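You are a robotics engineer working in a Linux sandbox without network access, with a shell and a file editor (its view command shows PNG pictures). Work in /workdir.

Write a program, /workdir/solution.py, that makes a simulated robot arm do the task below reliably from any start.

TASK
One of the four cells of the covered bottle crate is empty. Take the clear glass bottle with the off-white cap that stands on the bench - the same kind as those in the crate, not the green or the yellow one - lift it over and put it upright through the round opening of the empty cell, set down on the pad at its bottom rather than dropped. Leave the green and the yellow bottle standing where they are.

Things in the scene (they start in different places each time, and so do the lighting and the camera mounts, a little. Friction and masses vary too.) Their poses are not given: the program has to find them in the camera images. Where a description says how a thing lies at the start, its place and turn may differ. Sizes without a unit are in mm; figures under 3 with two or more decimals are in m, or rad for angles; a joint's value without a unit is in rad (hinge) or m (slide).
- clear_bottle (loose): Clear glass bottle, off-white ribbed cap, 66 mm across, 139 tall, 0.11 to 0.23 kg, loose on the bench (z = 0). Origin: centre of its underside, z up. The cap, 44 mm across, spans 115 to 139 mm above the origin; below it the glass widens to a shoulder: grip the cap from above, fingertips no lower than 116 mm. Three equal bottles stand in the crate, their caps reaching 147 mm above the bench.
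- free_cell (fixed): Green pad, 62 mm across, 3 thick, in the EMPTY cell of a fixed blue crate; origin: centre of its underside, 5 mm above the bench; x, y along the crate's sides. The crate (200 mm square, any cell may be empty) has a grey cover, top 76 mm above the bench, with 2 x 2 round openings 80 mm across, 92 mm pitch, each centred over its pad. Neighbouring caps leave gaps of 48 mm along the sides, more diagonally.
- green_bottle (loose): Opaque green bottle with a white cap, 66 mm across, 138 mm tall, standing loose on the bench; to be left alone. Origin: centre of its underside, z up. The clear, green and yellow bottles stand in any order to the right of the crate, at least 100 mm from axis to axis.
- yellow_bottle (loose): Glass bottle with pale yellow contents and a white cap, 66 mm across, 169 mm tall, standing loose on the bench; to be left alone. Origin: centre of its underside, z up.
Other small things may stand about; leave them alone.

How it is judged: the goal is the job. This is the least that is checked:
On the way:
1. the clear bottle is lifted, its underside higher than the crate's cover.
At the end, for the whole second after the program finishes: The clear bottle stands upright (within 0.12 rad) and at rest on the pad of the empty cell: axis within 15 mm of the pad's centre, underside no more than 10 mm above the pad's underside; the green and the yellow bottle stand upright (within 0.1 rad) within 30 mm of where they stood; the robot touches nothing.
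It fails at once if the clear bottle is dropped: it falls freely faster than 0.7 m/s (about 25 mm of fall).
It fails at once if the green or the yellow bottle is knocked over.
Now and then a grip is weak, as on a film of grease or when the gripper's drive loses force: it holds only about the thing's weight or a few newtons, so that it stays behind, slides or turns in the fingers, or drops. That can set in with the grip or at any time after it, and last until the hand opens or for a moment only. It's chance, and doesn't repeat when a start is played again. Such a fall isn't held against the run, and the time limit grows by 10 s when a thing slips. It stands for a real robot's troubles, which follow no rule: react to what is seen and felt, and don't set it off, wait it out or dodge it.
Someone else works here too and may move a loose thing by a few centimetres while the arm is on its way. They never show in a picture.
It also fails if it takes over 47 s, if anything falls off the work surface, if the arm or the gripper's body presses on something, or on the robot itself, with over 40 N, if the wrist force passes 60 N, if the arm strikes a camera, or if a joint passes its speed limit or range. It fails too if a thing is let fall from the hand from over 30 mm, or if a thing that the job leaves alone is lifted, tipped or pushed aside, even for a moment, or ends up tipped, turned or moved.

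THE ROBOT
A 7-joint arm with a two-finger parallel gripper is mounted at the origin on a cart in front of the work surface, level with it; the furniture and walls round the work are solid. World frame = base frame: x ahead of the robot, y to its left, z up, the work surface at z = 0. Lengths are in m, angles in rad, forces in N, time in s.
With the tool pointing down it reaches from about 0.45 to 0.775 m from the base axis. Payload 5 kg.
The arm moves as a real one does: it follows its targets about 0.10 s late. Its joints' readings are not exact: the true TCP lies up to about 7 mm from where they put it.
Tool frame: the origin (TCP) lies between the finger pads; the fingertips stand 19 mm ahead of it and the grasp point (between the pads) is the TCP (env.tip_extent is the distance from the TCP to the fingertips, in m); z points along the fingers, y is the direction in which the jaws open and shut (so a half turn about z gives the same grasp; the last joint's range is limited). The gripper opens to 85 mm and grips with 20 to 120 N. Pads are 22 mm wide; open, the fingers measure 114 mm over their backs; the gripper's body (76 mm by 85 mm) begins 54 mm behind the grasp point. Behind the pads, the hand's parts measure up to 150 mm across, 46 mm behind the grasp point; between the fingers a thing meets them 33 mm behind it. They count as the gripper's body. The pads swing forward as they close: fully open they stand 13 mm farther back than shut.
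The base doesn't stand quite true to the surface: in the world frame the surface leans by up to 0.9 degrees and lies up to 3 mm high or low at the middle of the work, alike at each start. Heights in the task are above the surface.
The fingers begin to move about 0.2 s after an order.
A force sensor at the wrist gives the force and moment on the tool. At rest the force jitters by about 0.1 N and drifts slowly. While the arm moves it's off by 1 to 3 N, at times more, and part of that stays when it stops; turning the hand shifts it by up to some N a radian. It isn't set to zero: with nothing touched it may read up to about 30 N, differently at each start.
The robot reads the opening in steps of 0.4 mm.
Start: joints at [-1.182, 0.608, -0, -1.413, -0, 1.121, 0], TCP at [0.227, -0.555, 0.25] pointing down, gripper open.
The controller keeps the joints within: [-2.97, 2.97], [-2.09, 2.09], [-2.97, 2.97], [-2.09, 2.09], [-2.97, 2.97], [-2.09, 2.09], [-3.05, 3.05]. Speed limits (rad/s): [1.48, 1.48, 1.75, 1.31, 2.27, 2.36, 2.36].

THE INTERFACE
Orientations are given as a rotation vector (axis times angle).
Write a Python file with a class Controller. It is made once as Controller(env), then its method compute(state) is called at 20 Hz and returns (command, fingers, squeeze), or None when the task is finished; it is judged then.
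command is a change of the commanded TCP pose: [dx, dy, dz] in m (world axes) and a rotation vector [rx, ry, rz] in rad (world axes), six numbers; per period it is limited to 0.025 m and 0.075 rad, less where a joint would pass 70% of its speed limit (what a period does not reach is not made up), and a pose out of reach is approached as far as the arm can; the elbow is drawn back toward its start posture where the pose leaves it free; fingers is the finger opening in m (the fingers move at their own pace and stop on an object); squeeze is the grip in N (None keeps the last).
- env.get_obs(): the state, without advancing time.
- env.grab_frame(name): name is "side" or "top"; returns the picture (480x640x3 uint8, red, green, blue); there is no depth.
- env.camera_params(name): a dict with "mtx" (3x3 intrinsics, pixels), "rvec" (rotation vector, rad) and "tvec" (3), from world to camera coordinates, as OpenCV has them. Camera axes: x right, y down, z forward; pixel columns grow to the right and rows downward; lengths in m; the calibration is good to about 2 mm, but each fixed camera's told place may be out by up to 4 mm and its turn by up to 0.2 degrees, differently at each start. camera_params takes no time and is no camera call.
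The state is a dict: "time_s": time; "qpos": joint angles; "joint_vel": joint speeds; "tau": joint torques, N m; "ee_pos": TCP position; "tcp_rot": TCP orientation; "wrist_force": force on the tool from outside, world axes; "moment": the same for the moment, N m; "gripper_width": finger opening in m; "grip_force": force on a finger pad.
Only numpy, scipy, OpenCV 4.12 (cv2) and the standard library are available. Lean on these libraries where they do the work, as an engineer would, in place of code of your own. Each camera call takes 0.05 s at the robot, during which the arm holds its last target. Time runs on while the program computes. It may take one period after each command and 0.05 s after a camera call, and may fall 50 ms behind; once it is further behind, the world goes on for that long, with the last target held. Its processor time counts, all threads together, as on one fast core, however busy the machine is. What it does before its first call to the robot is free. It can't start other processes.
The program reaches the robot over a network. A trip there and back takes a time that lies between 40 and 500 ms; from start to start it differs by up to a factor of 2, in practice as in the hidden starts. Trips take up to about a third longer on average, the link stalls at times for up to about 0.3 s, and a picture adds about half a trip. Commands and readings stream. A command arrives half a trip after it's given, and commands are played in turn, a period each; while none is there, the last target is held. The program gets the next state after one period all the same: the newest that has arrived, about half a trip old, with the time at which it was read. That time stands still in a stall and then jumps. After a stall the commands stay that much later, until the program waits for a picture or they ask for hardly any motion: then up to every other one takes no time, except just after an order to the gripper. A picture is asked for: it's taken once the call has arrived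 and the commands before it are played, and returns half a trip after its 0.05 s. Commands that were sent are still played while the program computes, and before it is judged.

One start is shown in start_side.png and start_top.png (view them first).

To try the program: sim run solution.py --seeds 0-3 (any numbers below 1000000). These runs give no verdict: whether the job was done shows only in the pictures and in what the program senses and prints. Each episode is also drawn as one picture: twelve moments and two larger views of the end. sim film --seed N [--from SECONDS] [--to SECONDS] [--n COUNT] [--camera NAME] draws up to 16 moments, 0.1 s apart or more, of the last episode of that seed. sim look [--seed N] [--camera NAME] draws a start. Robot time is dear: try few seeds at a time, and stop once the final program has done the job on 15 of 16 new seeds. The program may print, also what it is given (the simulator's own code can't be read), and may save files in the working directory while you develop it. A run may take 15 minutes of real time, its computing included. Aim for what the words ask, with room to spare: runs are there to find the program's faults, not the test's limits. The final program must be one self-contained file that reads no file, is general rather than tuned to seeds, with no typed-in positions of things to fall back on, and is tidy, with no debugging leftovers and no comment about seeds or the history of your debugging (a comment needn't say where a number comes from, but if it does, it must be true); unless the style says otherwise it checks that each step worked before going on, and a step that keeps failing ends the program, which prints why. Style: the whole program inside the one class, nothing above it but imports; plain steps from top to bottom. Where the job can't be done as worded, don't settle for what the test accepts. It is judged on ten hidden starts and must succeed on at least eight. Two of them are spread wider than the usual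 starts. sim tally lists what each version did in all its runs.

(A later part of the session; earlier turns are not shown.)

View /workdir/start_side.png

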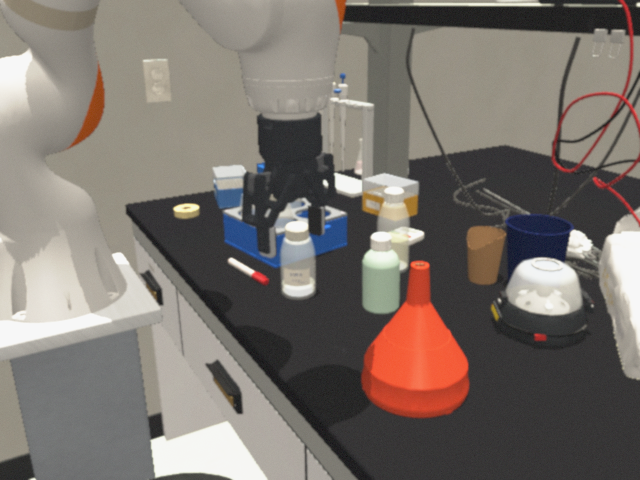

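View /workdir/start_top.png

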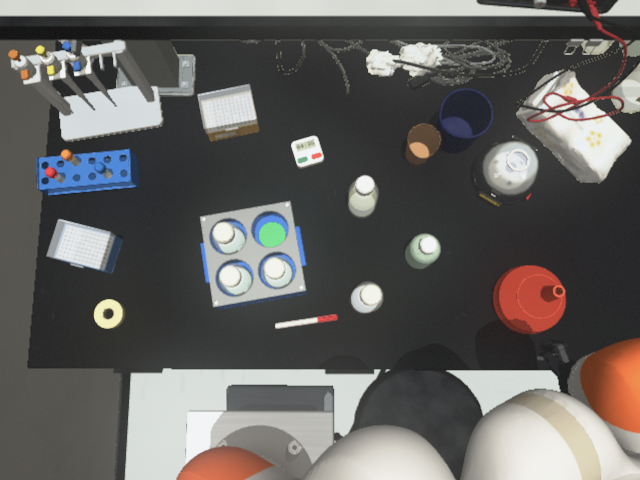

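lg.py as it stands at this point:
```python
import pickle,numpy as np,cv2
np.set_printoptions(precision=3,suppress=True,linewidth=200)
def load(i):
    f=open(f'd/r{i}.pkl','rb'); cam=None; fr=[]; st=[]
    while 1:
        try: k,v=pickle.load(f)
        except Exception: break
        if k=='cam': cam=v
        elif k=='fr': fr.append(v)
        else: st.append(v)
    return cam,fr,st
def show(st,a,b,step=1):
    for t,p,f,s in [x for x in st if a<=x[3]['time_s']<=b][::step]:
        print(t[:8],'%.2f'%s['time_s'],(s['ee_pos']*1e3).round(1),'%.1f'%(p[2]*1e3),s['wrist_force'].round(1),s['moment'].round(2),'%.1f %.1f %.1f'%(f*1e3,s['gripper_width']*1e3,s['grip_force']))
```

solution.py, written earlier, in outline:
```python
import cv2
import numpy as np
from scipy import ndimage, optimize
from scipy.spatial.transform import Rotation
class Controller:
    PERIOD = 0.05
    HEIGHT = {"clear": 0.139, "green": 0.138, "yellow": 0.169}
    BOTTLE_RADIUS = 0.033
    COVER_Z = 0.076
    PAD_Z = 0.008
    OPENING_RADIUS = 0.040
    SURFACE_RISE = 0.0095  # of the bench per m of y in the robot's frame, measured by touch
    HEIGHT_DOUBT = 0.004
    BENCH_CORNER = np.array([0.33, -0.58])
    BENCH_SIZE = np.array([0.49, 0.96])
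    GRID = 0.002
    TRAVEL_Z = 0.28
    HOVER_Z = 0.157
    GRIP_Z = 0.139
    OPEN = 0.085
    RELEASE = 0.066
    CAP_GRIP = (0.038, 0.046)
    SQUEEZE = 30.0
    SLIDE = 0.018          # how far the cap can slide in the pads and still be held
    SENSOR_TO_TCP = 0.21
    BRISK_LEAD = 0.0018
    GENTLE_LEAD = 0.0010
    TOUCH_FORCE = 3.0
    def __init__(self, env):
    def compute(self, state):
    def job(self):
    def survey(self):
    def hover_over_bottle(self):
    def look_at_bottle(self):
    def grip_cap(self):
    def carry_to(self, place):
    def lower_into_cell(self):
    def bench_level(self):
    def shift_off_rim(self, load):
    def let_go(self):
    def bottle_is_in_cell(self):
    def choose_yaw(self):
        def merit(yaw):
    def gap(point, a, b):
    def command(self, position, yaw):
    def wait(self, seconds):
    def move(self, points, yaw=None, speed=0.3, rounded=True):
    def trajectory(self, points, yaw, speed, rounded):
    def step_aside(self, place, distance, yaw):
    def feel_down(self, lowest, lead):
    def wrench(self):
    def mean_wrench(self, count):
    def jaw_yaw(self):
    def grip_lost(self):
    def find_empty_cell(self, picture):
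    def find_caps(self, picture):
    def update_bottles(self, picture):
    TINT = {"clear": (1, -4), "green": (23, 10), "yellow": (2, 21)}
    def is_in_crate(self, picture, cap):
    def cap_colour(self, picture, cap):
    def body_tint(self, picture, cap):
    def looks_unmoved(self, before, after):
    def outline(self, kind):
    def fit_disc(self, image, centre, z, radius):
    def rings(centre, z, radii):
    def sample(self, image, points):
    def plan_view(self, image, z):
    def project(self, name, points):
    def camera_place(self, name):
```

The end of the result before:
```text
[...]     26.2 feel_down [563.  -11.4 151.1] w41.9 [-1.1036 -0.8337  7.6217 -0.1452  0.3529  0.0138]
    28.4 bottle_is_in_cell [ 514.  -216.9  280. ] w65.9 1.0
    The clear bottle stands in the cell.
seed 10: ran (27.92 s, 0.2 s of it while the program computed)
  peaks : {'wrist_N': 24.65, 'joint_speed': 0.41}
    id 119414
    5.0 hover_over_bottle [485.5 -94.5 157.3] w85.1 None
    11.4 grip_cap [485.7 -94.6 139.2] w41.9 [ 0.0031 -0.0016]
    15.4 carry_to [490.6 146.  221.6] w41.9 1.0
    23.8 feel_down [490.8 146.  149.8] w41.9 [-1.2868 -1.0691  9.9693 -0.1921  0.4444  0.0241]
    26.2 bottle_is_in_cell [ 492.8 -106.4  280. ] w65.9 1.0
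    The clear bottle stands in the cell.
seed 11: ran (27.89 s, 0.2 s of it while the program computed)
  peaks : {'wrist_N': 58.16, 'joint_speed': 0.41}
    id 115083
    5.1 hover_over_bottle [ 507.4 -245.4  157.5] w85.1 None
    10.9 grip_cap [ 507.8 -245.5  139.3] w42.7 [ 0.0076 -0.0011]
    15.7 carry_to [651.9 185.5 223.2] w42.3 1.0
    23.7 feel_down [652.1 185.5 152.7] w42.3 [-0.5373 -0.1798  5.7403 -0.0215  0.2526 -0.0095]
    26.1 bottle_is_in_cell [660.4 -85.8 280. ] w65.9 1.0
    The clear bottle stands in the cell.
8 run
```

```bash
cd /workdir; python3 -c "
from lg import *
c,fr,st=load(106417); show(st,12.0,14.2,2); show(st,18.5,20,1);print()
c,fr,st=load(106146); show(st,17.2,19,2);print()
c,fr,st=load(115083); show(st,16.5,19.5,2);print()
c,fr,st=load(107767); show(st,15,16.5,1)
"; sim film --seed 4 --from 13 --to 19.9 --n 8
```

```text
grip_cap 12.01 [ 584.3 -272.8  139. ] 139.0 [-2.7  0.1 -1.4] [ 0.02  0.07 -0.02] 73.8 85.1 0.0
grip_cap 12.12 [ 584.3 -272.8  139. ] 139.0 [-2.7  0.1 -1.4] [ 0.02  0.09 -0.03] 70.6 81.9 0.0
grip_cap 12.22 [ 584.3 -272.8  139. ] 139.0 [-2.7  0.2 -1.5] [ 0.03  0.08 -0.04] 67.4 78.8 0.0
grip_cap 12.32 [ 584.3 -272.8  139. ] 139.0 [-2.8  0.2 -1.4] [ 0.03  0.1  -0.04] 64.2 75.7 0.0
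grip_cap 12.42 [ 584.3 -272.8  139. ] 139.0 [-2.8  0.1 -1.5] [ 0.02  0.1  -0.03] 61.0 72.5 0.0
grip_cap 12.52 [ 584.3 -272.8  139. ] 139.0 [-2.7  0.1 -1.5] [ 0.02  0.08 -0.03] 57.8 69.4 0.0
grip_cap 12.62 [ 584.3 -272.8  139. ] 139.0 [-2.6  0.2 -1.4] [ 0.02  0.08 -0.03] 54.6 65.9 0.0
grip_cap 12.72 [ 584.3 -272.8  139. ] 139.0 [-2.8  0.2 -1.4] [ 0.02  0.07 -0.03] 51.4 62.7 0.0
grip_cap 12.82 [ 584.3 -272.9  139.1] 139.0 [-1.8  0.  -0.9] [-0.02 -0.1  -0.03] 48.2 59.6 0.4
grip_cap 12.92 [ 584.3 -272.9  139.1] 139.0 [-2.3 -0.1 -1. ] [-0.   -0.06 -0.02] 45.0 56.4 0.3
grip_cap 13.01 [ 584.3 -272.9  139.1] 139.0 [-2.7  0.2 -0.9] [ 0.03  0.05 -0.03] 41.8 53.3 0.1
grip_cap 13.11 [ 584.4 -272.9  139.1] 139.0 [-2.7  0.2 -1.2] [ 0.01  0.05 -0.04] 38.6 50.2 0.1
grip_cap 13.22 [ 584.4 -272.9  139.1] 139.0 [-2.3  0.1 -0.9] [-0.01 -0.03 -0.02] 35.4 46.6 0.3
grip_cap 13.32 [ 584.4 -272.9  139.1] 139.0 [-1.4 -0.3  3.8] [-0.14 -0.3  -0.02] 32.2 43.9 10.6
grip_cap 13.42 [ 584.6 -273.   139.3] 139.0 [-1.2 -0.4  4.3] [-0.15 -0.33 -0.04] 0.0 42.7 29.1
grip_cap 13.52 [ 584.6 -273.   139.3] 139.0 [-1.1 -0.6  4.4] [-0.15 -0.32 -0.02] 0.0 42.7 29.1
carry_to 13.61 [ 584.6 -273.   139.3] 140.6 [-1.2 -0.6  4.4] [-0.16 -0.33 -0.04] 0.0 42.7 29.1
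carry_to 13.71 [ 584.6 -273.   139.3] 148.3 [-1.1 -0.5  4.5] [-0.14 -0.33 -0.03] 0.0 42.7 29.1
carry_to 13.81 [ 584.5 -272.9  139.5] 162.3 [-2.4 -0.2 -3.1] [-0.01  0.04 -0.03] 0.0 42.7 29.7
carry_to 13.92 [ 584.1 -272.7  143.5] 182.5 [-2.6  0.1 -5.5] [ 0.03  0.08 -0.03] 0.0 42.7 29.8
carry_to 14.02 [ 584.1 -272.7  153.7] 207.4 [-3.7  0.5 -4. ] [ 0.01  0.07 -0.03] 0.0 42.7 29.8
carry_to 14.12 [ 584.1 -272.8  170.1] 232.3 [-1.3  1.3 -5.6] [ 0.01  0.09 -0.03] 0.0 42.7 29.8
feel_dow 18.52 [563.8  60.6 220.2] 218.4 [-2.8 -0.  -3.4] [ 0.02  0.09 -0.03] 0.0 42.7 29.9
feel_dow 18.57 [563.8  60.6 220. ] 218.2 [-2.9  0.  -3.4] [ 0.04  0.09 -0.03] 0.0 42.7 29.9
feel_dow 18.62 [563.8  60.6 219.7] 217.9 [-2.7  0.2 -3.4] [ 0.02  0.08 -0.03] 0.0 42.7 29.9
feel_dow 18.67 [563.8  60.6 219.3] 217.5 [-3.   0.5 -3.5] [ 0.04  0.09 -0.03] 0.0 42.7 29.9
feel_dow 18.72 [563.8  60.6 218.9] 217.1 [-2.8  0.1 -3.6] [ 0.03  0.09 -0.03] 0.0 42.7 29.9
feel_dow 18.77 [563.8  60.6 218.6] 216.8 [-2.8  0.1 -3.5] [ 0.05  0.08 -0.04] 0.0 42.7 29.9
feel_dow 18.82 [563.8  60.6 218.4] 216.6 [-2.9  0.2 -3.6] [ 0.03  0.08 -0.04] 0.0 42.7 29.9
feel_dow 18.87 [563.8  60.6 218.2] 216.4 [-2.8  0.  -3.3] [ 0.03  0.09 -0.04] 0.0 42.7 29.9
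feel_dow 18.91 [563.8  60.6 217.9] 216.1 [-2.8 -0.  -3.3] [ 0.04  0.09 -0.03] 0.0 42.7 29.9
feel_dow 18.97 [563.8  60.6 217.5] 215.7 [-2.7 -0.  -3.3] [ 0.02  0.08 -0.03] 0.0 42.7 29.9
feel_dow 19.02 [563.8  60.6 217.1] 215.3 [-2.7  0.1 -3.5] [ 0.03  0.09 -0.03] 0.0 42.7 29.9
feel_dow 19.06 [563.8  60.6 216.9] 215.1 [-2.8  0.1 -3.7] [ 0.03  0.08 -0.03] 0.0 42.7 29.9
feel_dow 19.12 [563.8  60.6 216.6] 214.8 [-2.9 -0.  -3.8] [ 0.01  0.08 -0.03] 0.0 42.7 29.9
feel_dow 19.17 [563.8  60.6 216.3] 214.5 [-2.7  0.1 -3.5] [ 0.02  0.08 -0.03] 0.0 42.7 29.9
feel_dow 19.22 [563.8  60.6 216. ] 214.2 [-2.9 -0.  -3.3] [ 0.03  0.08 -0.04] 0.0 42.7 29.9
feel_dow 19.27 [563.8  60.6 215.7] 214.2 [-2.8 -0.1 -3.6] [ 0.03  0.09 -0.03] 0.0 42.7 29.9
feel_dow 19.32 [563.8  60.6 215.3] 214.2 [-2.5 -0.1 -3.4] [ 0.03  0.08 -0.04] 0.0 42.7 29.9
feel_dow 19.36 [563.8  60.6 215.1] 214.2 [-2.8  0.2 -3.5] [ 0.03  0.1  -0.03] 0.0 42.7 29.9
feel_dow 19.41 [563.8  60.6 214.8] 214.2 [-3.   0.  -2.8] [ 0.01  0.09 -0.03] 0.0 42.7 30.0
lower_in 19.47 [563.8  60.6 214.5] 213.7 [-3.4  0.1 -1. ] [ 0.02  0.18 -0.03] 0.0 42.7 30.4
lower_in 19.52 [563.8  60.6 214.4] 212.8 [-3.6  0.2  0.5] [ 0.03  0.25 -0.03] 0.0 42.7 30.6
lower_in 19.57 [563.8  60.6 214.3] 211.3 [-3.8  0.2  1. ] [ 0.05  0.29 -0.02] 0.0 42.7 30.7
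lower_in 19.62 [563.8  60.6 214.3] 209.4 [-3.8  0.3  1.1] [ 0.03  0.27 -0.03] 0.0 42.7 30.7
lower_in 19.67 [563.8  60.6 214.3] 207.0 [-3.8  0.2  1.3] [ 0.04  0.3  -0.03] 0.0 42.7 30.7
lower_in 19.72 [563.9  60.6 214.2] 204.1 [-4.8  0.2  3.7] [ 0.08  0.45 -0.03] 0.0 42.7 31.1
lower_in 19.77 [563.9  60.7 213.8] 200.8 [-7.3  0.7 12.2] [ 0.14  0.94 -0.03] 0.0 42.7 32.5
lower_in 19.82 [563.9  60.7 213.2] 196.9 [-12.8   1.7  31. ] [ 0.34  2.1  -0.01] 0.0 42.7 35.5

feel_dow 17.20 [509.6  46.5 219.7] 217.9 [ 0.8 -6.6 -2.5] [-0.38 -0.08  0.26] 0.0 42.3 30.0
feel_dow 17.29 [509.6  46.5 219.4] 217.6 [ 0.8 -6.5 -2.2] [-0.37 -0.08  0.26] 0.0 42.3 30.0
feel_dow 17.40 [509.6  46.5 218.9] 217.1 [ 0.5 -6.3 -2. ] [-0.39 -0.09  0.26] 0.0 42.3 30.0
feel_dow 17.49 [509.6  46.5 218.2] 216.4 [ 0.6 -6.4 -2.2] [-0.39 -0.1   0.25] 0.0 42.3 30.0
feel_dow 17.60 [509.6  46.5 217.7] 215.9 [ 0.7 -6.6 -2.5] [-0.38 -0.07  0.27] 0.0 42.3 30.0
feel_dow 17.70 [509.6  46.5 217.3] 215.5 [ 0.6 -6.6 -2.6] [-0.38 -0.1   0.26] 0.0 42.3 30.0
feel_dow 17.78 [509.6  46.5 216.8] 215.1 [ 0.8 -6.2 -2.7] [-0.39 -0.09  0.26] 0.0 42.3 30.0
feel_dow 17.89 [509.6  46.5 216.1] 215.1 [ 0.8 -6.8 -2.8] [-0.38 -0.1   0.27] 0.0 42.3 30.0
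feel_dow 17.99 [509.6  46.5 215.6] 215.1 [ 0.9 -6.5 -2.6] [-0.39 -0.1   0.28] 0.0 42.3 30.0
lower_in 18.09 [509.6  46.5 215.2] 213.6 [ 1.  -6.6 -2.4] [-0.38 -0.1   0.27] 0.0 42.3 30.0
lower_in 18.18 [509.6  46.5 215. ] 210.3 [ 0.8 -6.5 -2.4] [-0.4  -0.09  0.27] 0.0 42.3 30.0
lower_in 18.29 [509.6  46.5 215. ] 205.0 [ 0.6 -6.5 -2.2] [-0.38 -0.09  0.27] 0.0 42.3 30.0
lower_in 18.39 [509.7  46.5 214.4] 197.8 [ 0.7 -5.5  1.9] [-0.21 -0.11  0.28] 0.0 42.3 30.6

feel_dow 16.53 [652.  185.5 221.2] 219.4 [-2.7  3.1 -3.6] [-0.02 -0.02  0.02] 0.0 42.3 29.1
feel_dow 16.62 [652.  185.5 221. ] 219.2 [-2.6  3.3 -3.5] [-0.02 -0.02  0.02] 0.0 42.3 29.1
feel_dow 16.73 [652.  185.5 220.2] 218.4 [-2.9  3.2 -3.5] [-0.02 -0.03  0.02] 0.0 42.3 29.1
feel_dow 16.83 [652.  185.5 219.6] 217.8 [-2.7  3.2 -3.6] [-0.02 -0.01  0.02] 0.0 42.3 29.1
feel_dow 16.93 [652.  185.5 219.4] 217.6 [-2.8  3.2 -3.6] [-0.03 -0.01  0.03] 0.0 42.3 29.1
feel_dow 17.03 [652.  185.5 219.1] 217.3 [-2.8  3.  -3.7] [-0.03 -0.02  0.02] 0.0 42.3 29.1
feel_dow 17.13 [652.  185.5 218.4] 216.6 [-2.5  3.1 -3.7] [-0.02 -0.02  0.03] 0.0 42.3 29.1
feel_dow 17.22 [652.  185.5 217.9] 216.1 [-2.8  2.9 -3.6] [-0.02 -0.03  0.02] 0.0 42.3 29.1
feel_dow 17.32 [652.  185.5 217.5] 215.7 [-2.8  3.  -3.6] [-0.02 -0.03  0.03] 0.0 42.3 29.1
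feel_dow 17.44 [652.  185.5 217.2] 215.4 [-2.8  3.1 -3.4] [-0.03 -0.02  0.02] 0.0 42.3 29.1
feel_dow 17.52 [652.  185.5 216.7] 215.1 [-2.4  3.2 -3.5] [-0.01  0.01  0.03] 0.0 42.3 29.1
feel_dow 17.63 [652.  185.5 216.1] 215.1 [-2.9  3.2 -2.6] [0.05 0.13 0.02] 0.0 42.3 29.1
feel_dow 17.74 [652.  185.5 215.7] 215.1 [-2.9  3.2 -3.2] [0.05 0.13 0.03] 0.0 42.3 29.0
lower_in 17.82 [652.  185.5 215.4] 214.6 [-3.4  3.6 -2.1] [0.1  0.23 0.02] 0.0 42.3 29.1
lower_in 17.94 [651.9 185.5 215.2] 212.2 [-4.2  3.6 -0.4] [0.12 0.37 0.03] 0.0 42.3 29.4
lower_in 18.03 [651.9 185.6 215.2] 207.9 [-4.2  3.6 -0.4] [0.11 0.38 0.02] 0.0 42.3 29.4
lower_in 18.13 [651.9 185.6 215.2] 201.7 [-4.2  3.6 -0.3] [0.11 0.4  0.02] 0.0 42.3 29.4
lower_in 18.23 [651.9 185.6 214.8] 194.0 [-6.6  4.   6. ] [0.16 0.95 0.03] 0.0 42.3 30.3
lower_in 18.34 [651.8 185.9 213.3] 186.4 [-22.5   5.8  50.3] [ 0.52  4.48 -0.06] 0.0 42.3 38.0
lower_in 18.43 [651.9 185.9 209.3] 179.2 [-8.   2.8 -4. ] [0.25 1.44 0.04] 0.0 42.3 30.3
lower_in 18.53 [651.7 185.6 202.2] 173.9 [-5.7  3.4 -2.6] [0.25 1.03 0.05] 0.0 42.3 30.8
lower_in 18.64 [651.8 185.6 194.1] 170.5 [-5.5  3.7 -3.2] [0.14 0.54 0.04] 0.0 42.3 31.6
lower_in 18.72 [651.9 185.5 188.4] 169.1 [-3.6  3.5 -3.8] [0.07 0.25 0.03] 0.0 42.3 32.0
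lower_in 18.84 [652.  185.5 179.5] 169.1 [-2.4  3.  -3.2] [-0.03 -0.02  0.02] 0.0 42.3 32.4
lower_in 18.93 [651.9 185.5 174.6] 169.1 [-2.7  2.7 -3.6] [-0.02 -0.02  0.03] 0.0 42.3 32.4
lower_in 19.03 [651.9 185.5 171. ] 169.1 [-2.7  3.1 -3.9] [-0.02 -0.02  0.02] 0.0 42.3 32.4
feel_dow 19.13 [651.9 185.5 169.4] 169.1 [-2.7  3.3 -3.7] [-0.02 -0.02  0.03] 0.0 42.3 32.4
feel_dow 19.23 [652.  185.5 169.1] 169.1 [-2.6  3.2 -3.6] [-0.02 -0.03  0.01] 0.0 42.3 32.4
feel_dow 19.33 [652.  185.5 169.1] 167.9 [-2.6  3.1 -3.6] [-0.02 -0.01  0.02] 0.0 42.3 32.4
feel_dow 19.43 [652.  185.5 169. ] 167.2 [-2.6  3.2 -3.7] [-0.01 -0.01  0.03] 0.0 42.3 32.4

grip_cap 15.03 [ 583.5 -278.1  139. ] 139.0 [2.8 1.6 3.8] [-0.03  0.03 -0.01] 33.8 47.0 0.1
grip_cap 15.08 [ 583.5 -278.1  139. ] 139.0 [3.2 1.2 4. ] [-0.08 -0.03 -0.02] 32.2 46.6 0.2
grip_cap 15.13 [ 583.5 -278.1  139. ] 139.0 [2.9 1.6 3.8] [-0.04  0.02 -0.02] 30.6 45.5 0.1
grip_cap 15.18 [ 583.5 -278.1  139. ] 139.0 [4.4 0.7 3.8] [-0.11 -0.1  -0.01] 29.0 44.7 0.2
grip_cap 15.23 [ 583.5 -278.1  139.1] 139.0 [3.8 0.7 7.7] [-0.22 -0.19 -0.02] 27.4 42.3 11.8
grip_cap 15.27 [ 583.6 -278.2  139.1] 139.0 [3.4 1.3 6.6] [-0.09 -0.01 -0.01] 0.0 42.3 19.4
grip_cap 15.32 [ 583.6 -278.2  139.2] 139.0 [3.4 1.2 7.6] [-0.09  0.   -0.  ] 0.0 41.9 29.5
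grip_cap 15.38 [ 583.6 -278.2  139.2] 139.0 [3.3 1.2 7.6] [-0.08  0.01 -0.01] 0.0 41.9 29.5
grip_cap 15.43 [ 583.6 -278.2  139.2] 139.0 [3.2 1.2 7.7] [-0.08 -0.    0.01] 0.0 41.9 29.5
grip_cap 15.47 [ 583.6 -278.2  139.2] 139.0 [3.6 1.  7. ] [-0.17 -0.14 -0.02] 0.0 41.9 30.2
carry_to 15.53 [ 583.6 -278.2  139.2] 140.5 [3.3 1.4 4.7] [-0.1  -0.06 -0.02] 0.0 42.3 16.5
carry_to 15.58 [ 583.5 -278.1  139.1] 143.4 [3.  1.5 4.3] [-0.08 -0.04 -0.02] 0.0 42.7 4.5
carry_to 15.62 [ 583.5 -278.1  139.1] 147.9 [3.2 1.4 4.4] [-0.09 -0.02 -0.01] 0.0 42.7 3.9
carry_to 15.68 [ 583.5 -278.1  139.1] 153.8 [3.2 1.4 4.3] [-0.07 -0.03 -0.01] 0.0 42.7 3.7
carry_to 15.72 [ 583.5 -278.1  139. ] 161.1 [3.1 1.3 4.3] [-0.09 -0.03 -0.  ] 0.0 42.7 3.6
carry_to 15.78 [ 583.5 -278.1  139.1] 170.0 [3.1 1.4 4.3] [-0.08 -0.03 -0.02] 0.0 42.7 3.6
carry_to 15.82 [ 583.5 -278.1  139.1] 180.3 [3.  1.1 3.3] [-0.06 -0.01 -0.03] 0.0 42.7 3.4
carry_to 15.88 [ 583.4 -278.1  140.1] 192.1 [3.5 1.  2.5] [-0.05 -0.01 -0.  ] 0.0 42.7 1.4
carry_to 15.93 [ 583.4 -278.   142.3] 203.9 [3.3 1.3 2. ] [-0.05 -0.01 -0.01] 0.0 42.7 1.5
carry_to 15.98 [ 583.3 -278.   145.9] 215.7 [2.9 0.7 1.1] [-0.05  0.01 -0.01] 0.0 42.3 2.5
carry_to 16.03 [ 583.3 -278.   151. ] 227.5 [2.7 0.7 2.4] [-0.04  0.01 -0.01] 0.0 41.9 3.4
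carry_to 16.08 [ 583.3 -278.   157.6] 239.3 [2.9 0.5 2.3] [-0.06  0.01 -0.02] 0.0 38.8 1.3
let_go 16.12 [ 583.4 -278.   164.2] 239.3 [2.5 2.4 1.9] [-0.01  0.06 -0.01] 66.0 32.1 0.0
let_go 16.18 [ 583.4 -278.   175.1] 239.3 [3.  1.9 1.4] [-0.01  0.04 -0.03] 66.0 22.7 0.0
let_go 16.23 [ 583.4 -278.1  185.9] 239.3 [3.2 0.9 2.9] [-0.02  0.05 -0.01] 66.0 14.9 0.0
let_go 16.28 [ 583.5 -278.1  197.4] 239.3 [2.4 1.9 2.4] [-0.02  0.06 -0.02] 66.0 6.7 0.0
let_go 16.32 [ 583.5 -278.1  207.1] 239.3 [3.2 0.6 3.8] [-0.01  0.05 -0.02] 66.0 0.8 0.0
let_go 16.38 [ 583.6 -278.1  220.9] 239.3 [3.7 1.5 2.8] [-0.01  0.04 -0.  ] 66.0 0.0 0.0
let_go 16.43 [ 583.7 -278.2  230. ] 239.3 [2.  2.2 6.9] [-0.01  0.03 -0.01] 66.0 0.0 0.0
let_go 16.48 [ 583.9 -278.3  236.8] 239.3 [2.5 2.7 6. ] [-0.01  0.05 -0.02] 66.0 0.0 0.0
picture: /workdir/pics/part_0_4.png
```

```bash
cd /workdir; cat > res.py <<'E'
from lg import *
import sys,glob,os
from solution import Controller
class Env:
    def __init__(s,c,fr): s.c=c; s.fr=fr
    def camera_params(s,n): return s.c[n]
    def grab_frame(s,n): return s.fr[0][1]
    def get_obs(s): return dict(ee_pos=[.227,-.555,.25],tcp_rot=[2.609,-1.75,0])
def ctl(i):
    c,fr,st=load(i); k=Controller(Env(c,fr)); k.survey(); return k,fr,st
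if __name__=="__main__":
  for i in sys.argv[1:] or [os.path.basename(f)[1:-4] for f in sorted(glob.glob('d/r*'),key=os.path.getmtime)]:
    k,fr,st=ctl(i); last=[f for f in fr if f[0]=='top'][-1]
    caps=[k.at_height(c,.147)-k.cell for c in k.find_caps(last[1])]
    caps.sort(key=np.linalg.norm)
    pl=[s for s in st if s[0]=='lower_into_cell'][-1:]
    b=last[3].get('clear')
    sides=[f for f in fr if f[0]=='side']; cc=[]
    for a,bb in zip(sides[::2],sides[1::2]):
        k.bottles=a[3]; cc.append(k.looks_unmoved(a[1],bb[1]))
    if pl: print(i,'resid',(caps[0]*1e3).round(1),'offset',((pl[0][1][:2]-k.cell)*1e3).round(1),'cell',k.cell,'b',b,'crate mean',(np.mean(caps[1:4],0)*1e3).round(1),cc)
E
python3 res.py
```

View /workdir/pics/part_0_4.png

```text
102014 resid [ 2.4 -3.9] offset [ 2.5 -1.6] cell [0.49  0.011] b [ 0.477 -0.333] crate mean [71.7 43.4] [True]
110351 resid [-0.3 -9.3] offset [ 8. -6.] cell [0.605 0.139] b [ 0.488 -0.466] crate mean [-45.5 -77.2] [True]
104720 resid [-0.6 -3.8] offset [ 1.7 -1. ] cell [0.489 0.194] b [ 0.518 -0.117] crate mean [ 59.3 -57.7] [False, True]
97955 resid [-1.3 -1.4] offset [-2.1 -0.6] cell [0.478 0.131] b [ 0.58  -0.197] crate mean [69.7 47.6] [None, None, None]
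106146 resid [ 7.9 91.4] offset [ 5.2 -3.9] cell [0.504 0.05 ] b [ 0.555 -0.377] crate mean [-67.  -48.2] [True]
106417 resid [-27.3 -86.5] offset [ 9.  -3.3] cell [0.555 0.064] b [ 0.584 -0.273] crate mean [-85.4 -91.5] [None, None]
127367 resid [ 1.6 -9.1] offset [ 2.6 -1.6] cell [0.542 0.112] b [ 0.421 -0.419] crate mean [ 45.8 -69.4] [True]
132650 resid [ 0.9 -3.4] offset [ 2.  -1.5] cell [0.533 0.031] b [ 0.555 -0.256] crate mean [60.7 57.4] [None, None]
102674 resid [-1.4 -3.7] offset [0. 0.] cell [ 0.563 -0.011] b [ 0.417 -0.384] crate mean [47.4 69.4] [False, True]
119414 resid [ 1.2 -2.4] offset [ 3.1 -1.6] cell [0.488 0.148] b [ 0.486 -0.095] crate mean [ 44.1 -71.9] [True]
115083 resid [ 4.5 -3.6] offset [ 7.6 -1.1] cell [0.644 0.187] b [ 0.508 -0.245] crate mean [-78.9 -39. ] [True]
107767 resid [ 2.8 -6. ] offset [ 3.9 -2.9] cell [0.44 0.15] b [ 0.584 -0.273] crate mean [ 66.2 -49.9] [None, None, None, None]
```

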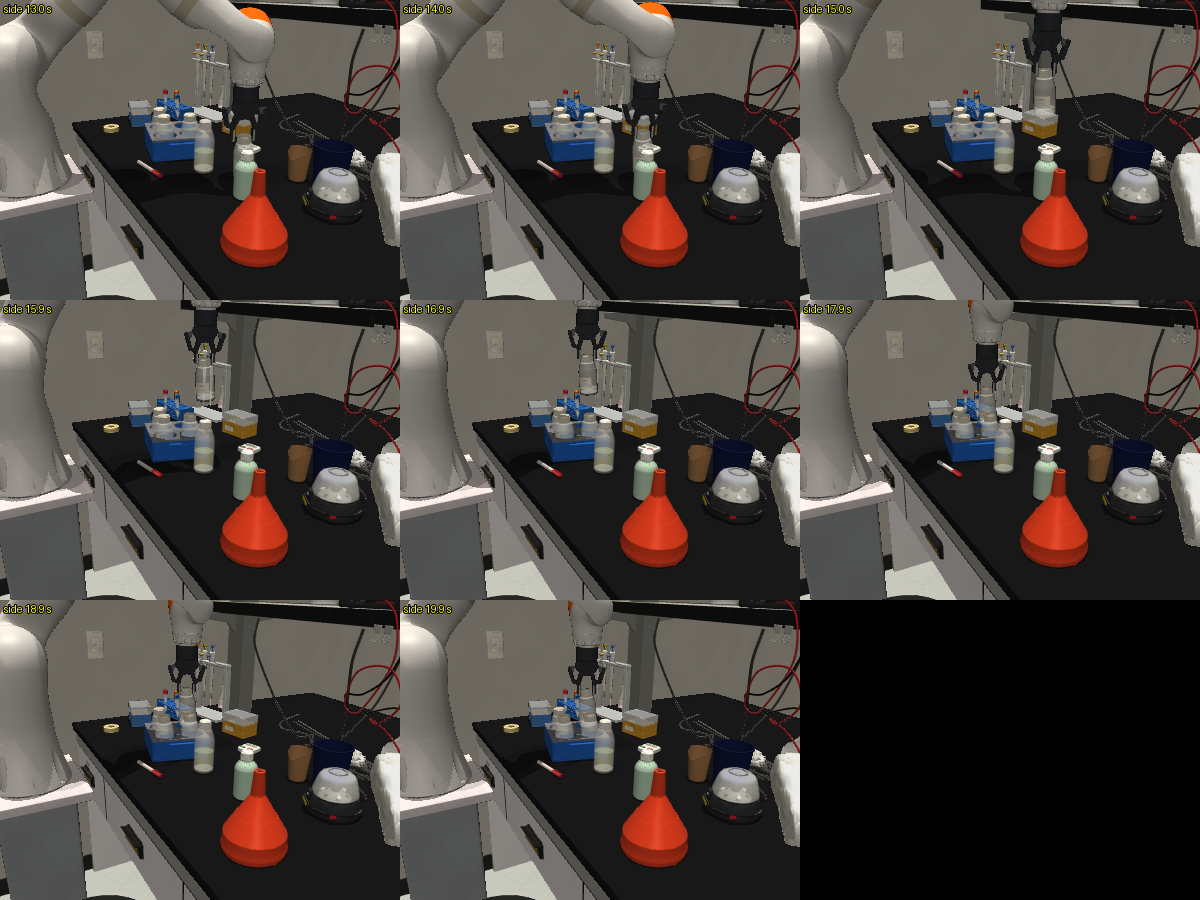

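```bash
cd /workdir; cat > ov.py <<'E'
from res import *
rows=[]
for i in (110351,127367,107767):
    k,fr,st=ctl(i); r=[]
    for f in (fr[0],[f for f in fr if f[0]=='top'][-1]):
        im=f[1]; u,v=k.project('top',[*k.cell,.076]).astype(int); S=7
        z=cv2.resize(im[v-60:v+60,u-60:u+60,::-1],None,fx=S,fy=S,interpolation=cv2.INTER_CUBIC)
        def dr(c,h,r,col):
            for p in (k.project('top',k.rings(c,h,[r]))[:,0]-[u-60,v-60]+.5)*S-.5: cv2.circle(z,tuple(p.round().astype(int)),1,col,-1)
        dr(k.cell,.076,.04,(0,0,255)); dr(k.cell,.008,.031,(0,255,255)); dr(k.cell,.147,.021,(255,0,255))
        for c in k.find_caps(im): dr(c,.139,.0213,(0,0,0))
        r.append(z)
    rows.append(np.hstack(r))
cv2.imwrite('m.png',np.vstack(rows[:2]))
E
python3 ov.py
```

View /workdir/m.png

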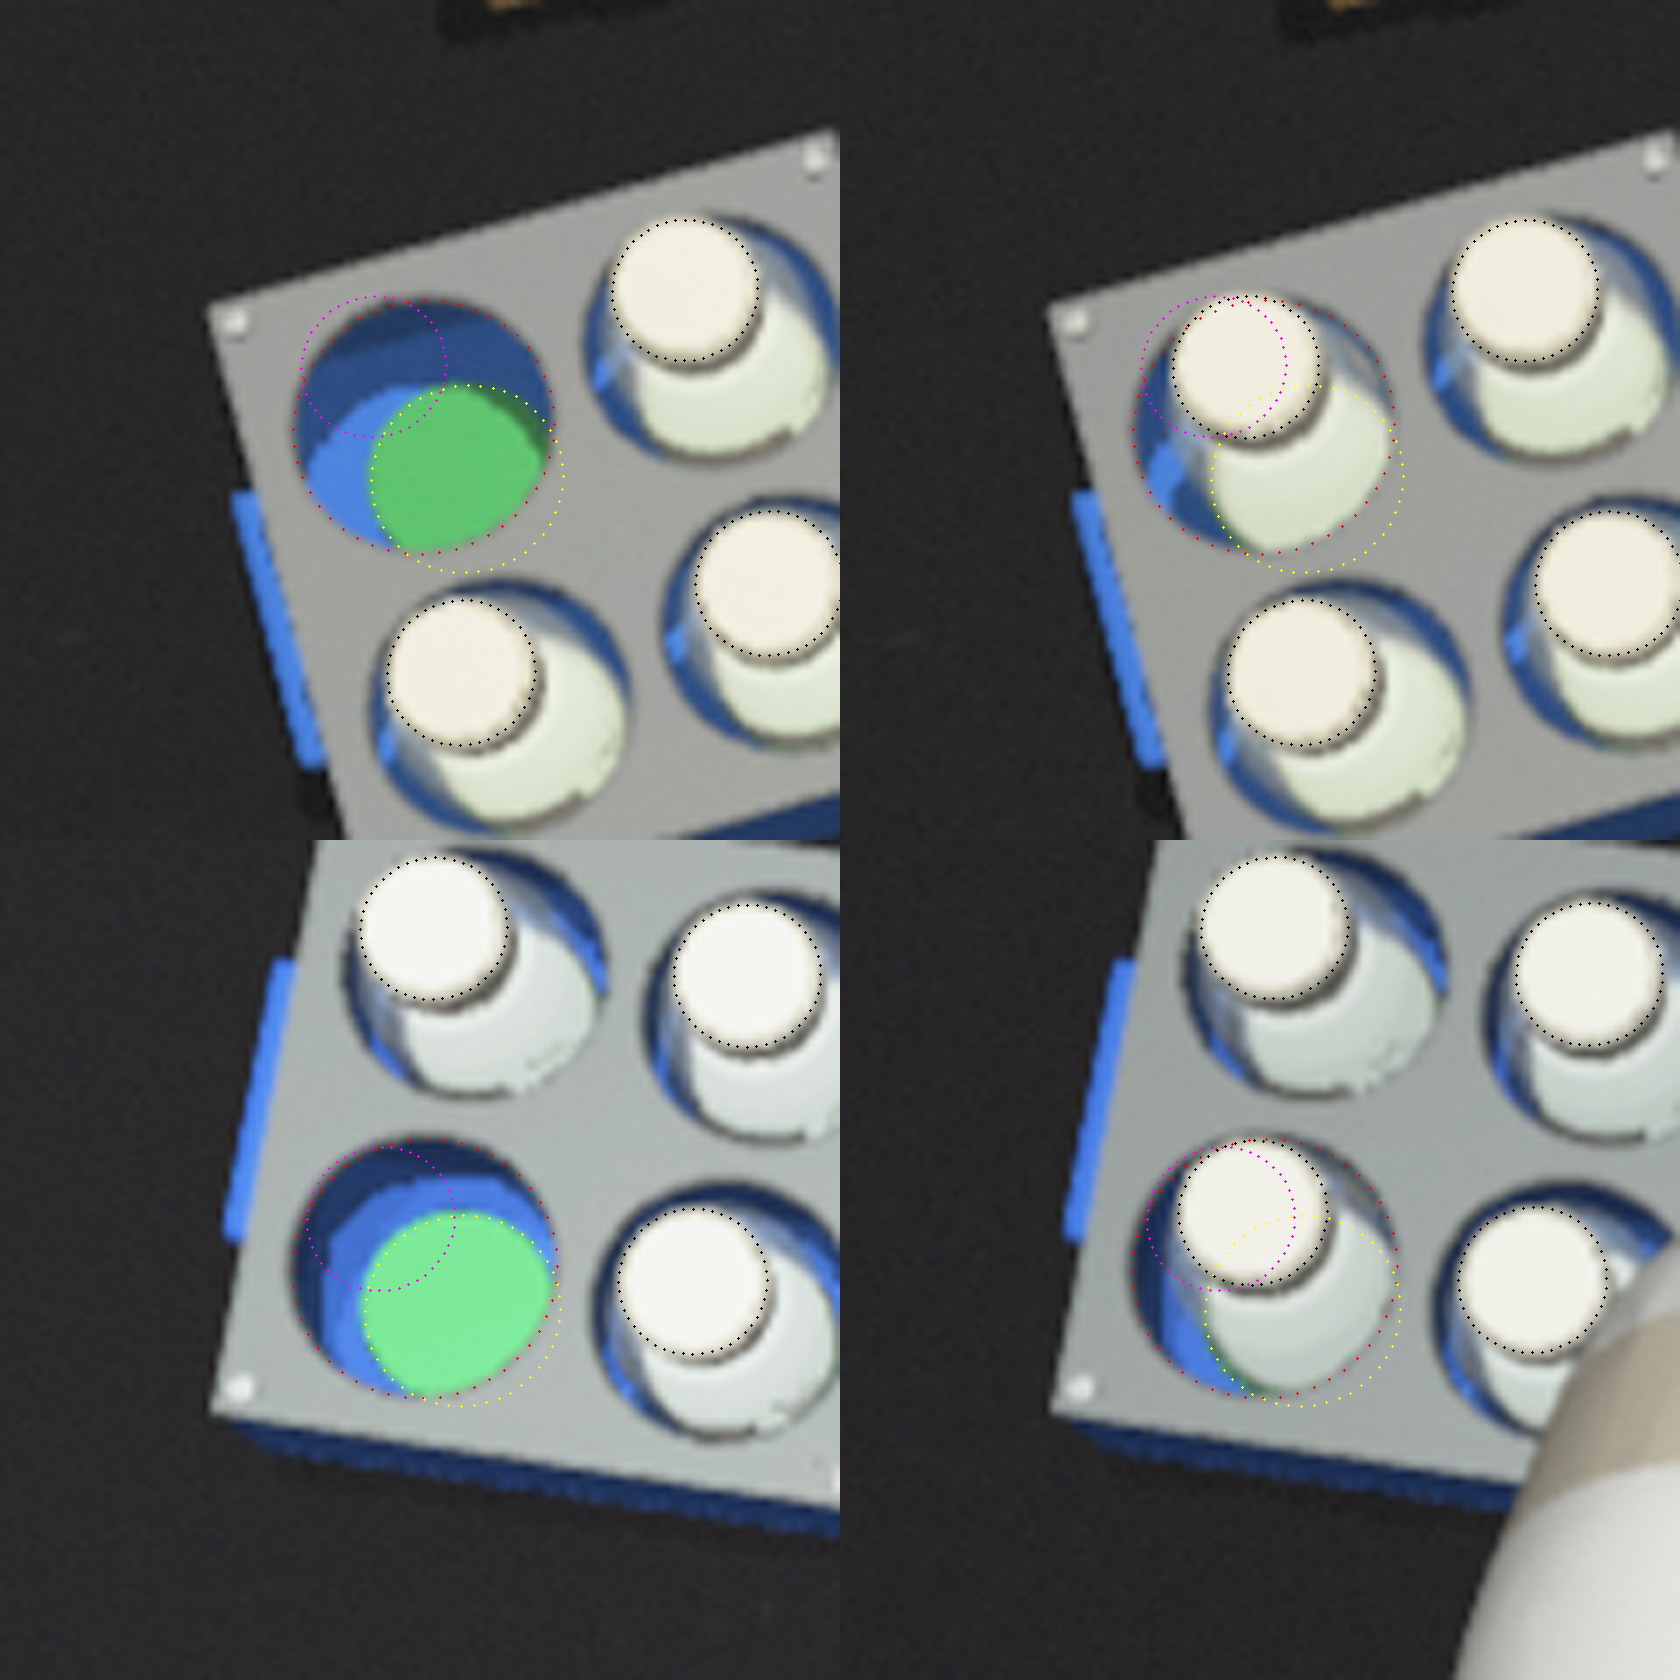

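```bash
cd /workdir; cat > ov2.py <<'E'
from res import *
r=[]
for i in (102014,110351,104720,97955,106146,106417,127367,132650,102674,119414,115083,107767):
    k,fr,st=ctl(i); im=fr[0][1]; b=k.bottles['clear']
    u,v=k.project('top',[*b,.07]).astype(int); S=8; W=30
    z=cv2.resize(im[v-W:v+W,u-W:u+W,::-1],None,fx=S,fy=S,interpolation=cv2.INTER_CUBIC); z=(255*(z/255.)**.7).astype(np.uint8)
    def dr(c,h,r,col):
        for p in (k.project('top',k.rings(c,h,[r]))[:,0]-[u-W,v-W]+.5)*S-.5: cv2.circle(z,tuple(p.round().astype(int)),1,col,-1)
    dr(b,.005,.032,(0,0,255)); dr(b,.08,.032,(0,255,0)); dr(b,.139,.021,(255,0,255)); cv2.putText(z,str(i),(5,20),0,.7,(0,255,255))
    r.append(z)
cv2.imwrite('m.png',np.vstack([np.hstack(r[i:i+4]) for i in (0,4,8)]))
E
python3 ov2.py
```

View /workdir/m.png

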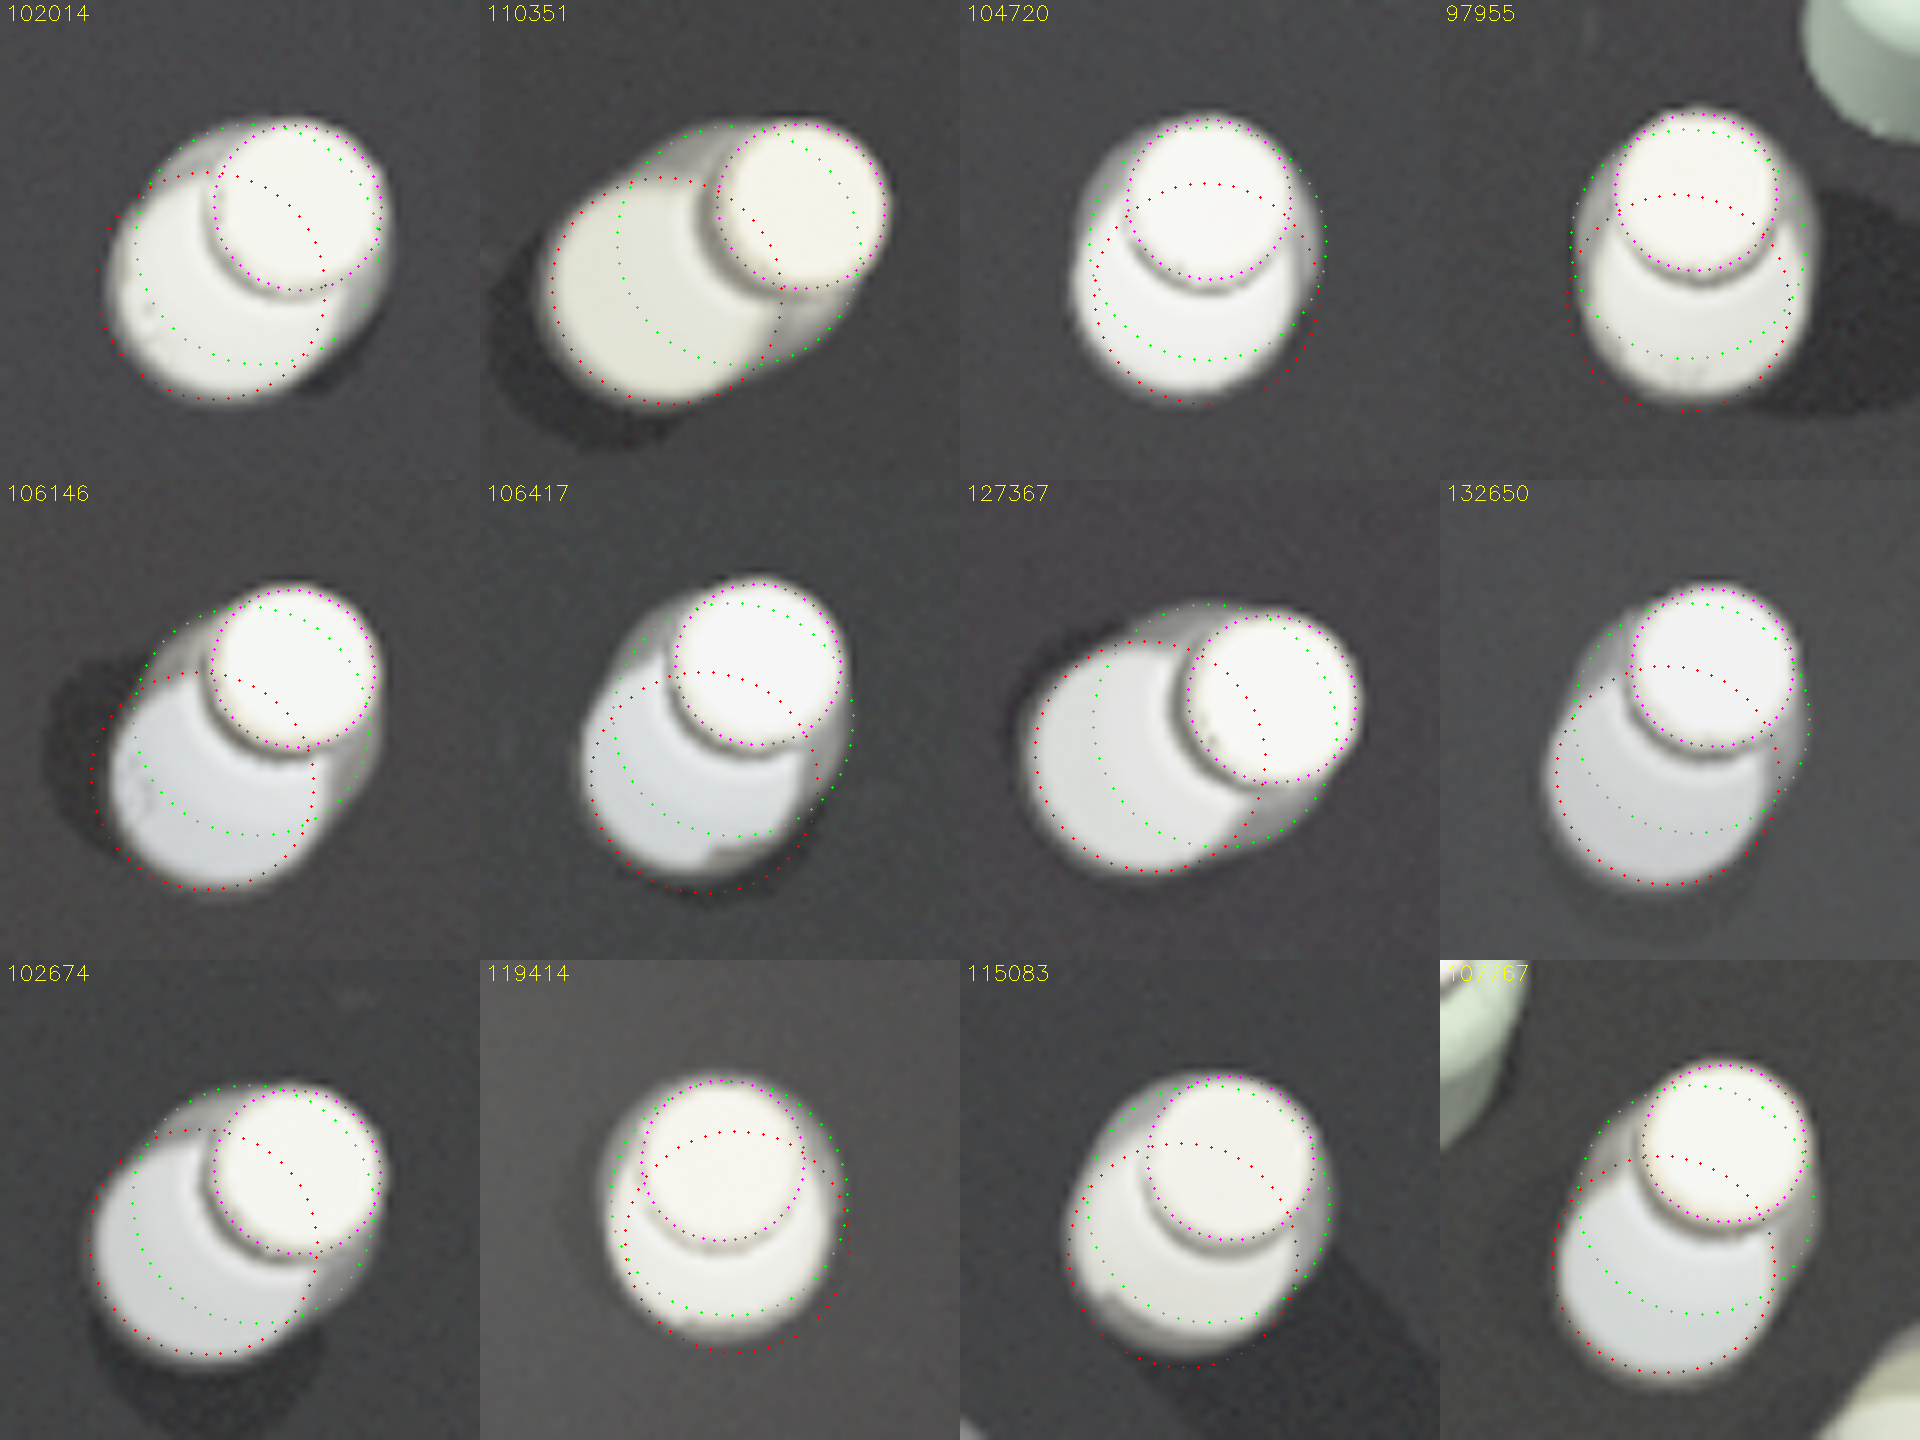

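```bash
cd /workdir; cat > base.py <<'E'
from res import *
from scipy import optimize
def base(k,im,cap,z=.008,R=.032):
    grey=np.minimum(cv2.cvtColor(im,cv2.COLOR_RGB2GRAY),130).astype(np.float32)
    to=k.camera_place('top')[:2]-cap; to/=np.linalg.norm(to); c=cap
    for band in (.009,.004):
        p=k.rings(c,z,R+np.arange(-band,band,.0003)); p=p[(p[:,-1,:2]-c)@to>0]
        v=k.sample(grey,p); e=p[np.arange(len(p)),(v[:,:-4]-v[:,4:]).argmax(1)+2,:2]
        f=optimize.least_squares(lambda c:np.linalg.norm(e-c,axis=1)-R,c,loss='cauchy',f_scale=.0008,x_scale=.001); c=f.x
    return c-cap,to,f.fun.std()
A=[]
for i in (102014,110351,104720,97955,106146,106417,127367,132650,102674,119414,115083,107767):
    k,fr,st=ctl(i); tops=[f for f in fr if f[0]=='top']
    r=[]
    for f in tops[:-1]:
        if 'clear' in k.update_bottles(f[1]): o,to,s=base(k,f[1],k.bottles['clear']); r.append((o*1e3).round(1))
    last=tops[-1]; caps=sorted([k.at_height(c,.147)-k.cell for c in k.find_caps(last[1])],key=np.linalg.norm)
    pl=[s for s in st if s[0]=='lower_into_cell'][-1]
    print(i,*r,'|o|%.1f along %.1f sd %.1f'%(np.linalg.norm(o)*1e3,o@to*1e3,s*1e3),'cap res',(caps[0]*1e3).round(1),'base res',((caps[0]+o)*1e3).round(1),'hand',((pl[1][:2]-k.cell)*1e3).round(1),'d',k.cell-k.bottles['clear'])
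E
python3 base.py
```

```text
102014 [-1.  -2.8] [-1.1 -2.6] |o|2.8 along -1.2 sd 0.8 cap res [ 2.4 -3.9] base res [ 1.2 -6.4] hand [ 2.5 -1.6] d [0.013 0.344]
110351 [-0.3  2.8] [-0.3  2.4] |o|2.4 along 2.2 sd 0.5 cap res [-0.3 -9.3] base res [-0.6 -6.9] hand [ 8. -6.] d [0.117 0.606]
104720 [1.8 5.7] [1.7 4.5] [1.  4.7] |o|4.8 along -1.2 sd 0.5 cap res [-0.6 -3.8] base res [0.4 0.9] hand [ 1.7 -1. ] d [-0.029  0.311]
97955 [ 2.9 -4.4] [ 3.1 -4. ] [ 3.4 -3.8] [ 3.4 -3.8] |o|5.1 along -4.1 sd 0.7 cap res [-1.3 -1.4] base res [ 2.1 -5.2] hand [-2.1 -0.6] d [-0.102  0.329]
106146 [-0.6 -4.8] |o|4.9 along -2.7 sd 0.4 cap res [ 7.9 91.4] base res [ 7.3 86.6] hand [ 5.2 -3.9] d [-0.051  0.427]
106417 [4.9 3.1] [5.2 2.6] |o|5.8 along -3.5 sd 0.9 cap res [-27.3 -86.5] base res [-22.1 -84. ] hand [ 9.  -3.3] d [-0.029  0.337]
127367 [-1.2  3.1] [-0.5  2.1] |o|2.1 along 2.1 sd 0.3 cap res [ 1.6 -9.1] base res [ 1. -7.] hand [ 2.6 -1.6] d [0.121 0.531]
132650 [-1.3  3.3] [-0.4  3.2] [-0.4  3.2] |o|3.2 along 1.5 sd 0.4 cap res [ 0.9 -3.4] base res [ 0.5 -0.3] hand [ 2.  -1.5] d [-0.022  0.287]
102674 [-2.8 -0.6] [-2.5 -0.8] [-2.7 -0.9] |o|2.9 along 0.7 sd 0.3 cap res [-1.4 -3.7] base res [-4.1 -4.6] hand [0. 0.] d [0.146 0.373]
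119414 [3.4 4.3] [3.4 5. ] |o|6.1 along -4.1 sd 0.6 cap res [ 1.2 -2.4] base res [4.6 2.7] hand [ 3.1 -1.6] d [0.002 0.242]
115083 [4.  0.1] [ 3.1 -0.2] |o|3.1 along -2.9 sd 0.7 cap res [ 4.5 -3.6] base res [ 7.6 -3.8] hand [ 7.6 -1.1] d [0.137 0.432]
107767 [-2.8 -0.9] [-1.5 -1.1] [-1.6 -0.7] [-1.2 -1.6] [-0.9 -1.8] |o|2.0 along 0.1 sd 0.3 cap res [ 2.8 -6. ] base res [ 1.9 -7.7] hand [ 3.9 -2.9] d [-0.144  0.423]
```

```bash
cd /workdir; cat > dist.py <<'E'
import pickle,glob,cv2,numpy as np
from scipy import optimize
for f in sorted(glob.glob('d/s*'))[:10]:
    d=pickle.load(open(f,'rb')); g=cv2.cvtColor(d['top'],cv2.COLOR_RGB2GRAY).astype(float); K=d['top_p']['mtx']
    P=[]
    for u in range(5,470,3):
        col=g[:60,u-1:u+2].mean(1); dd=col[:-1]-col[1:]; j=dd.argmax()
        if dd[j]>40 and 2<j<55: w=dd[j-2:j+3].clip(0); P.append((u,j+.5+w@np.arange(-2,3)/w.sum()))
    if len(P)<60: print('few'); continue
    P=np.array(P); n=(P-K[:2,2])/K[0,0]
    def r(p):
        m=n*(1-p[0]*(n**2).sum(1))[:,None]; return (m[:,1]-p[1]-p[2]*m[:,0])*600
    o=optimize.least_squares(r,[0,-.4,0],loss='cauchy',f_scale=.3); print(len(P),o.x.round(4),np.median(abs(o.fun)).round(2))
E
python3 dist.py
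```

```text
few
154 [ 0.0014 -0.3909  0.0073] 0.06
155 [ 0.0004 -0.3789 -0.0232] 0.04
155 [ 0.0012 -0.3848 -0.0144] 0.05
155 [ 0.001  -0.3947 -0.0173] 0.05
154 [ 0.0005 -0.3968 -0.0289] 0.04
150 [ 0.0007 -0.3901 -0.0187] 0.05
111 [-0.0007 -0.3991  0.0173] 0.05
few
151 [-0.0014 -0.3949  0.0048] 0.05
```

```bash
cd /workdir; cat > reg.py <<'E'
from res import *
A=[];Y=[]
for i in (102014,110351,104720,97955,127367,132650,102674,119414,115083,107767):
    k,fr,st=ctl(i); last=[f for f in fr if f[0]=='top'][-1]; b=last[3]['clear']
    res=min([k.at_height(c,.147+.004+.0095*k.cell[1])-k.cell for c in k.find_caps(last[1])],key=np.linalg.norm)*1e3
    off=([s for s in st if s[0]=='lower_into_cell'][-1][1][:2]-k.cell)*1e3
    r=k.cell/np.linalg.norm(k.cell)-b/np.linalg.norm(b)
    A+= [[r[0],-r[1],off[0]],[r[1],r[0],off[1]]]; Y+=list(res)
A=np.array(A);Y=np.array(Y)
for n in (1,2,3):
    p=np.linalg.lstsq(A[:,:n],Y,rcond=None)[0]; print(p,(Y-A[:,:n]@p).std(),(Y-A[:,:n]@p).round(1))
E
python3 reg.py
```

```text
[-8.448] 1.7520645907577739 [ 3.2  0.7  0.4 -2.7 -2.  -0.4 -2.   2.4  2.7 -2.3  0.7 -0.  -0.2  1.5  0.1  0.5  3.1  0.9  2.3 -0.9]
[-8.448 -1.48 ] 1.6410321242948205 [ 2.3  1.  -1.  -2.3 -2.8 -0.5 -2.9  2.5  1.4 -1.9 -0.   0.1 -1.1  1.9 -0.6  0.5  2.1  1.   1.2 -0.8]
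[-7.683  0.461  0.395] 1.4110110240139342 [ 2.3  0.8 -2.6 -1.2 -2.3 -0.4 -0.9  2.2  1.9 -2.5  0.   0.2 -0.1  0.9 -0.9  0.8  0.4  0.8  1.  -0.3]
```

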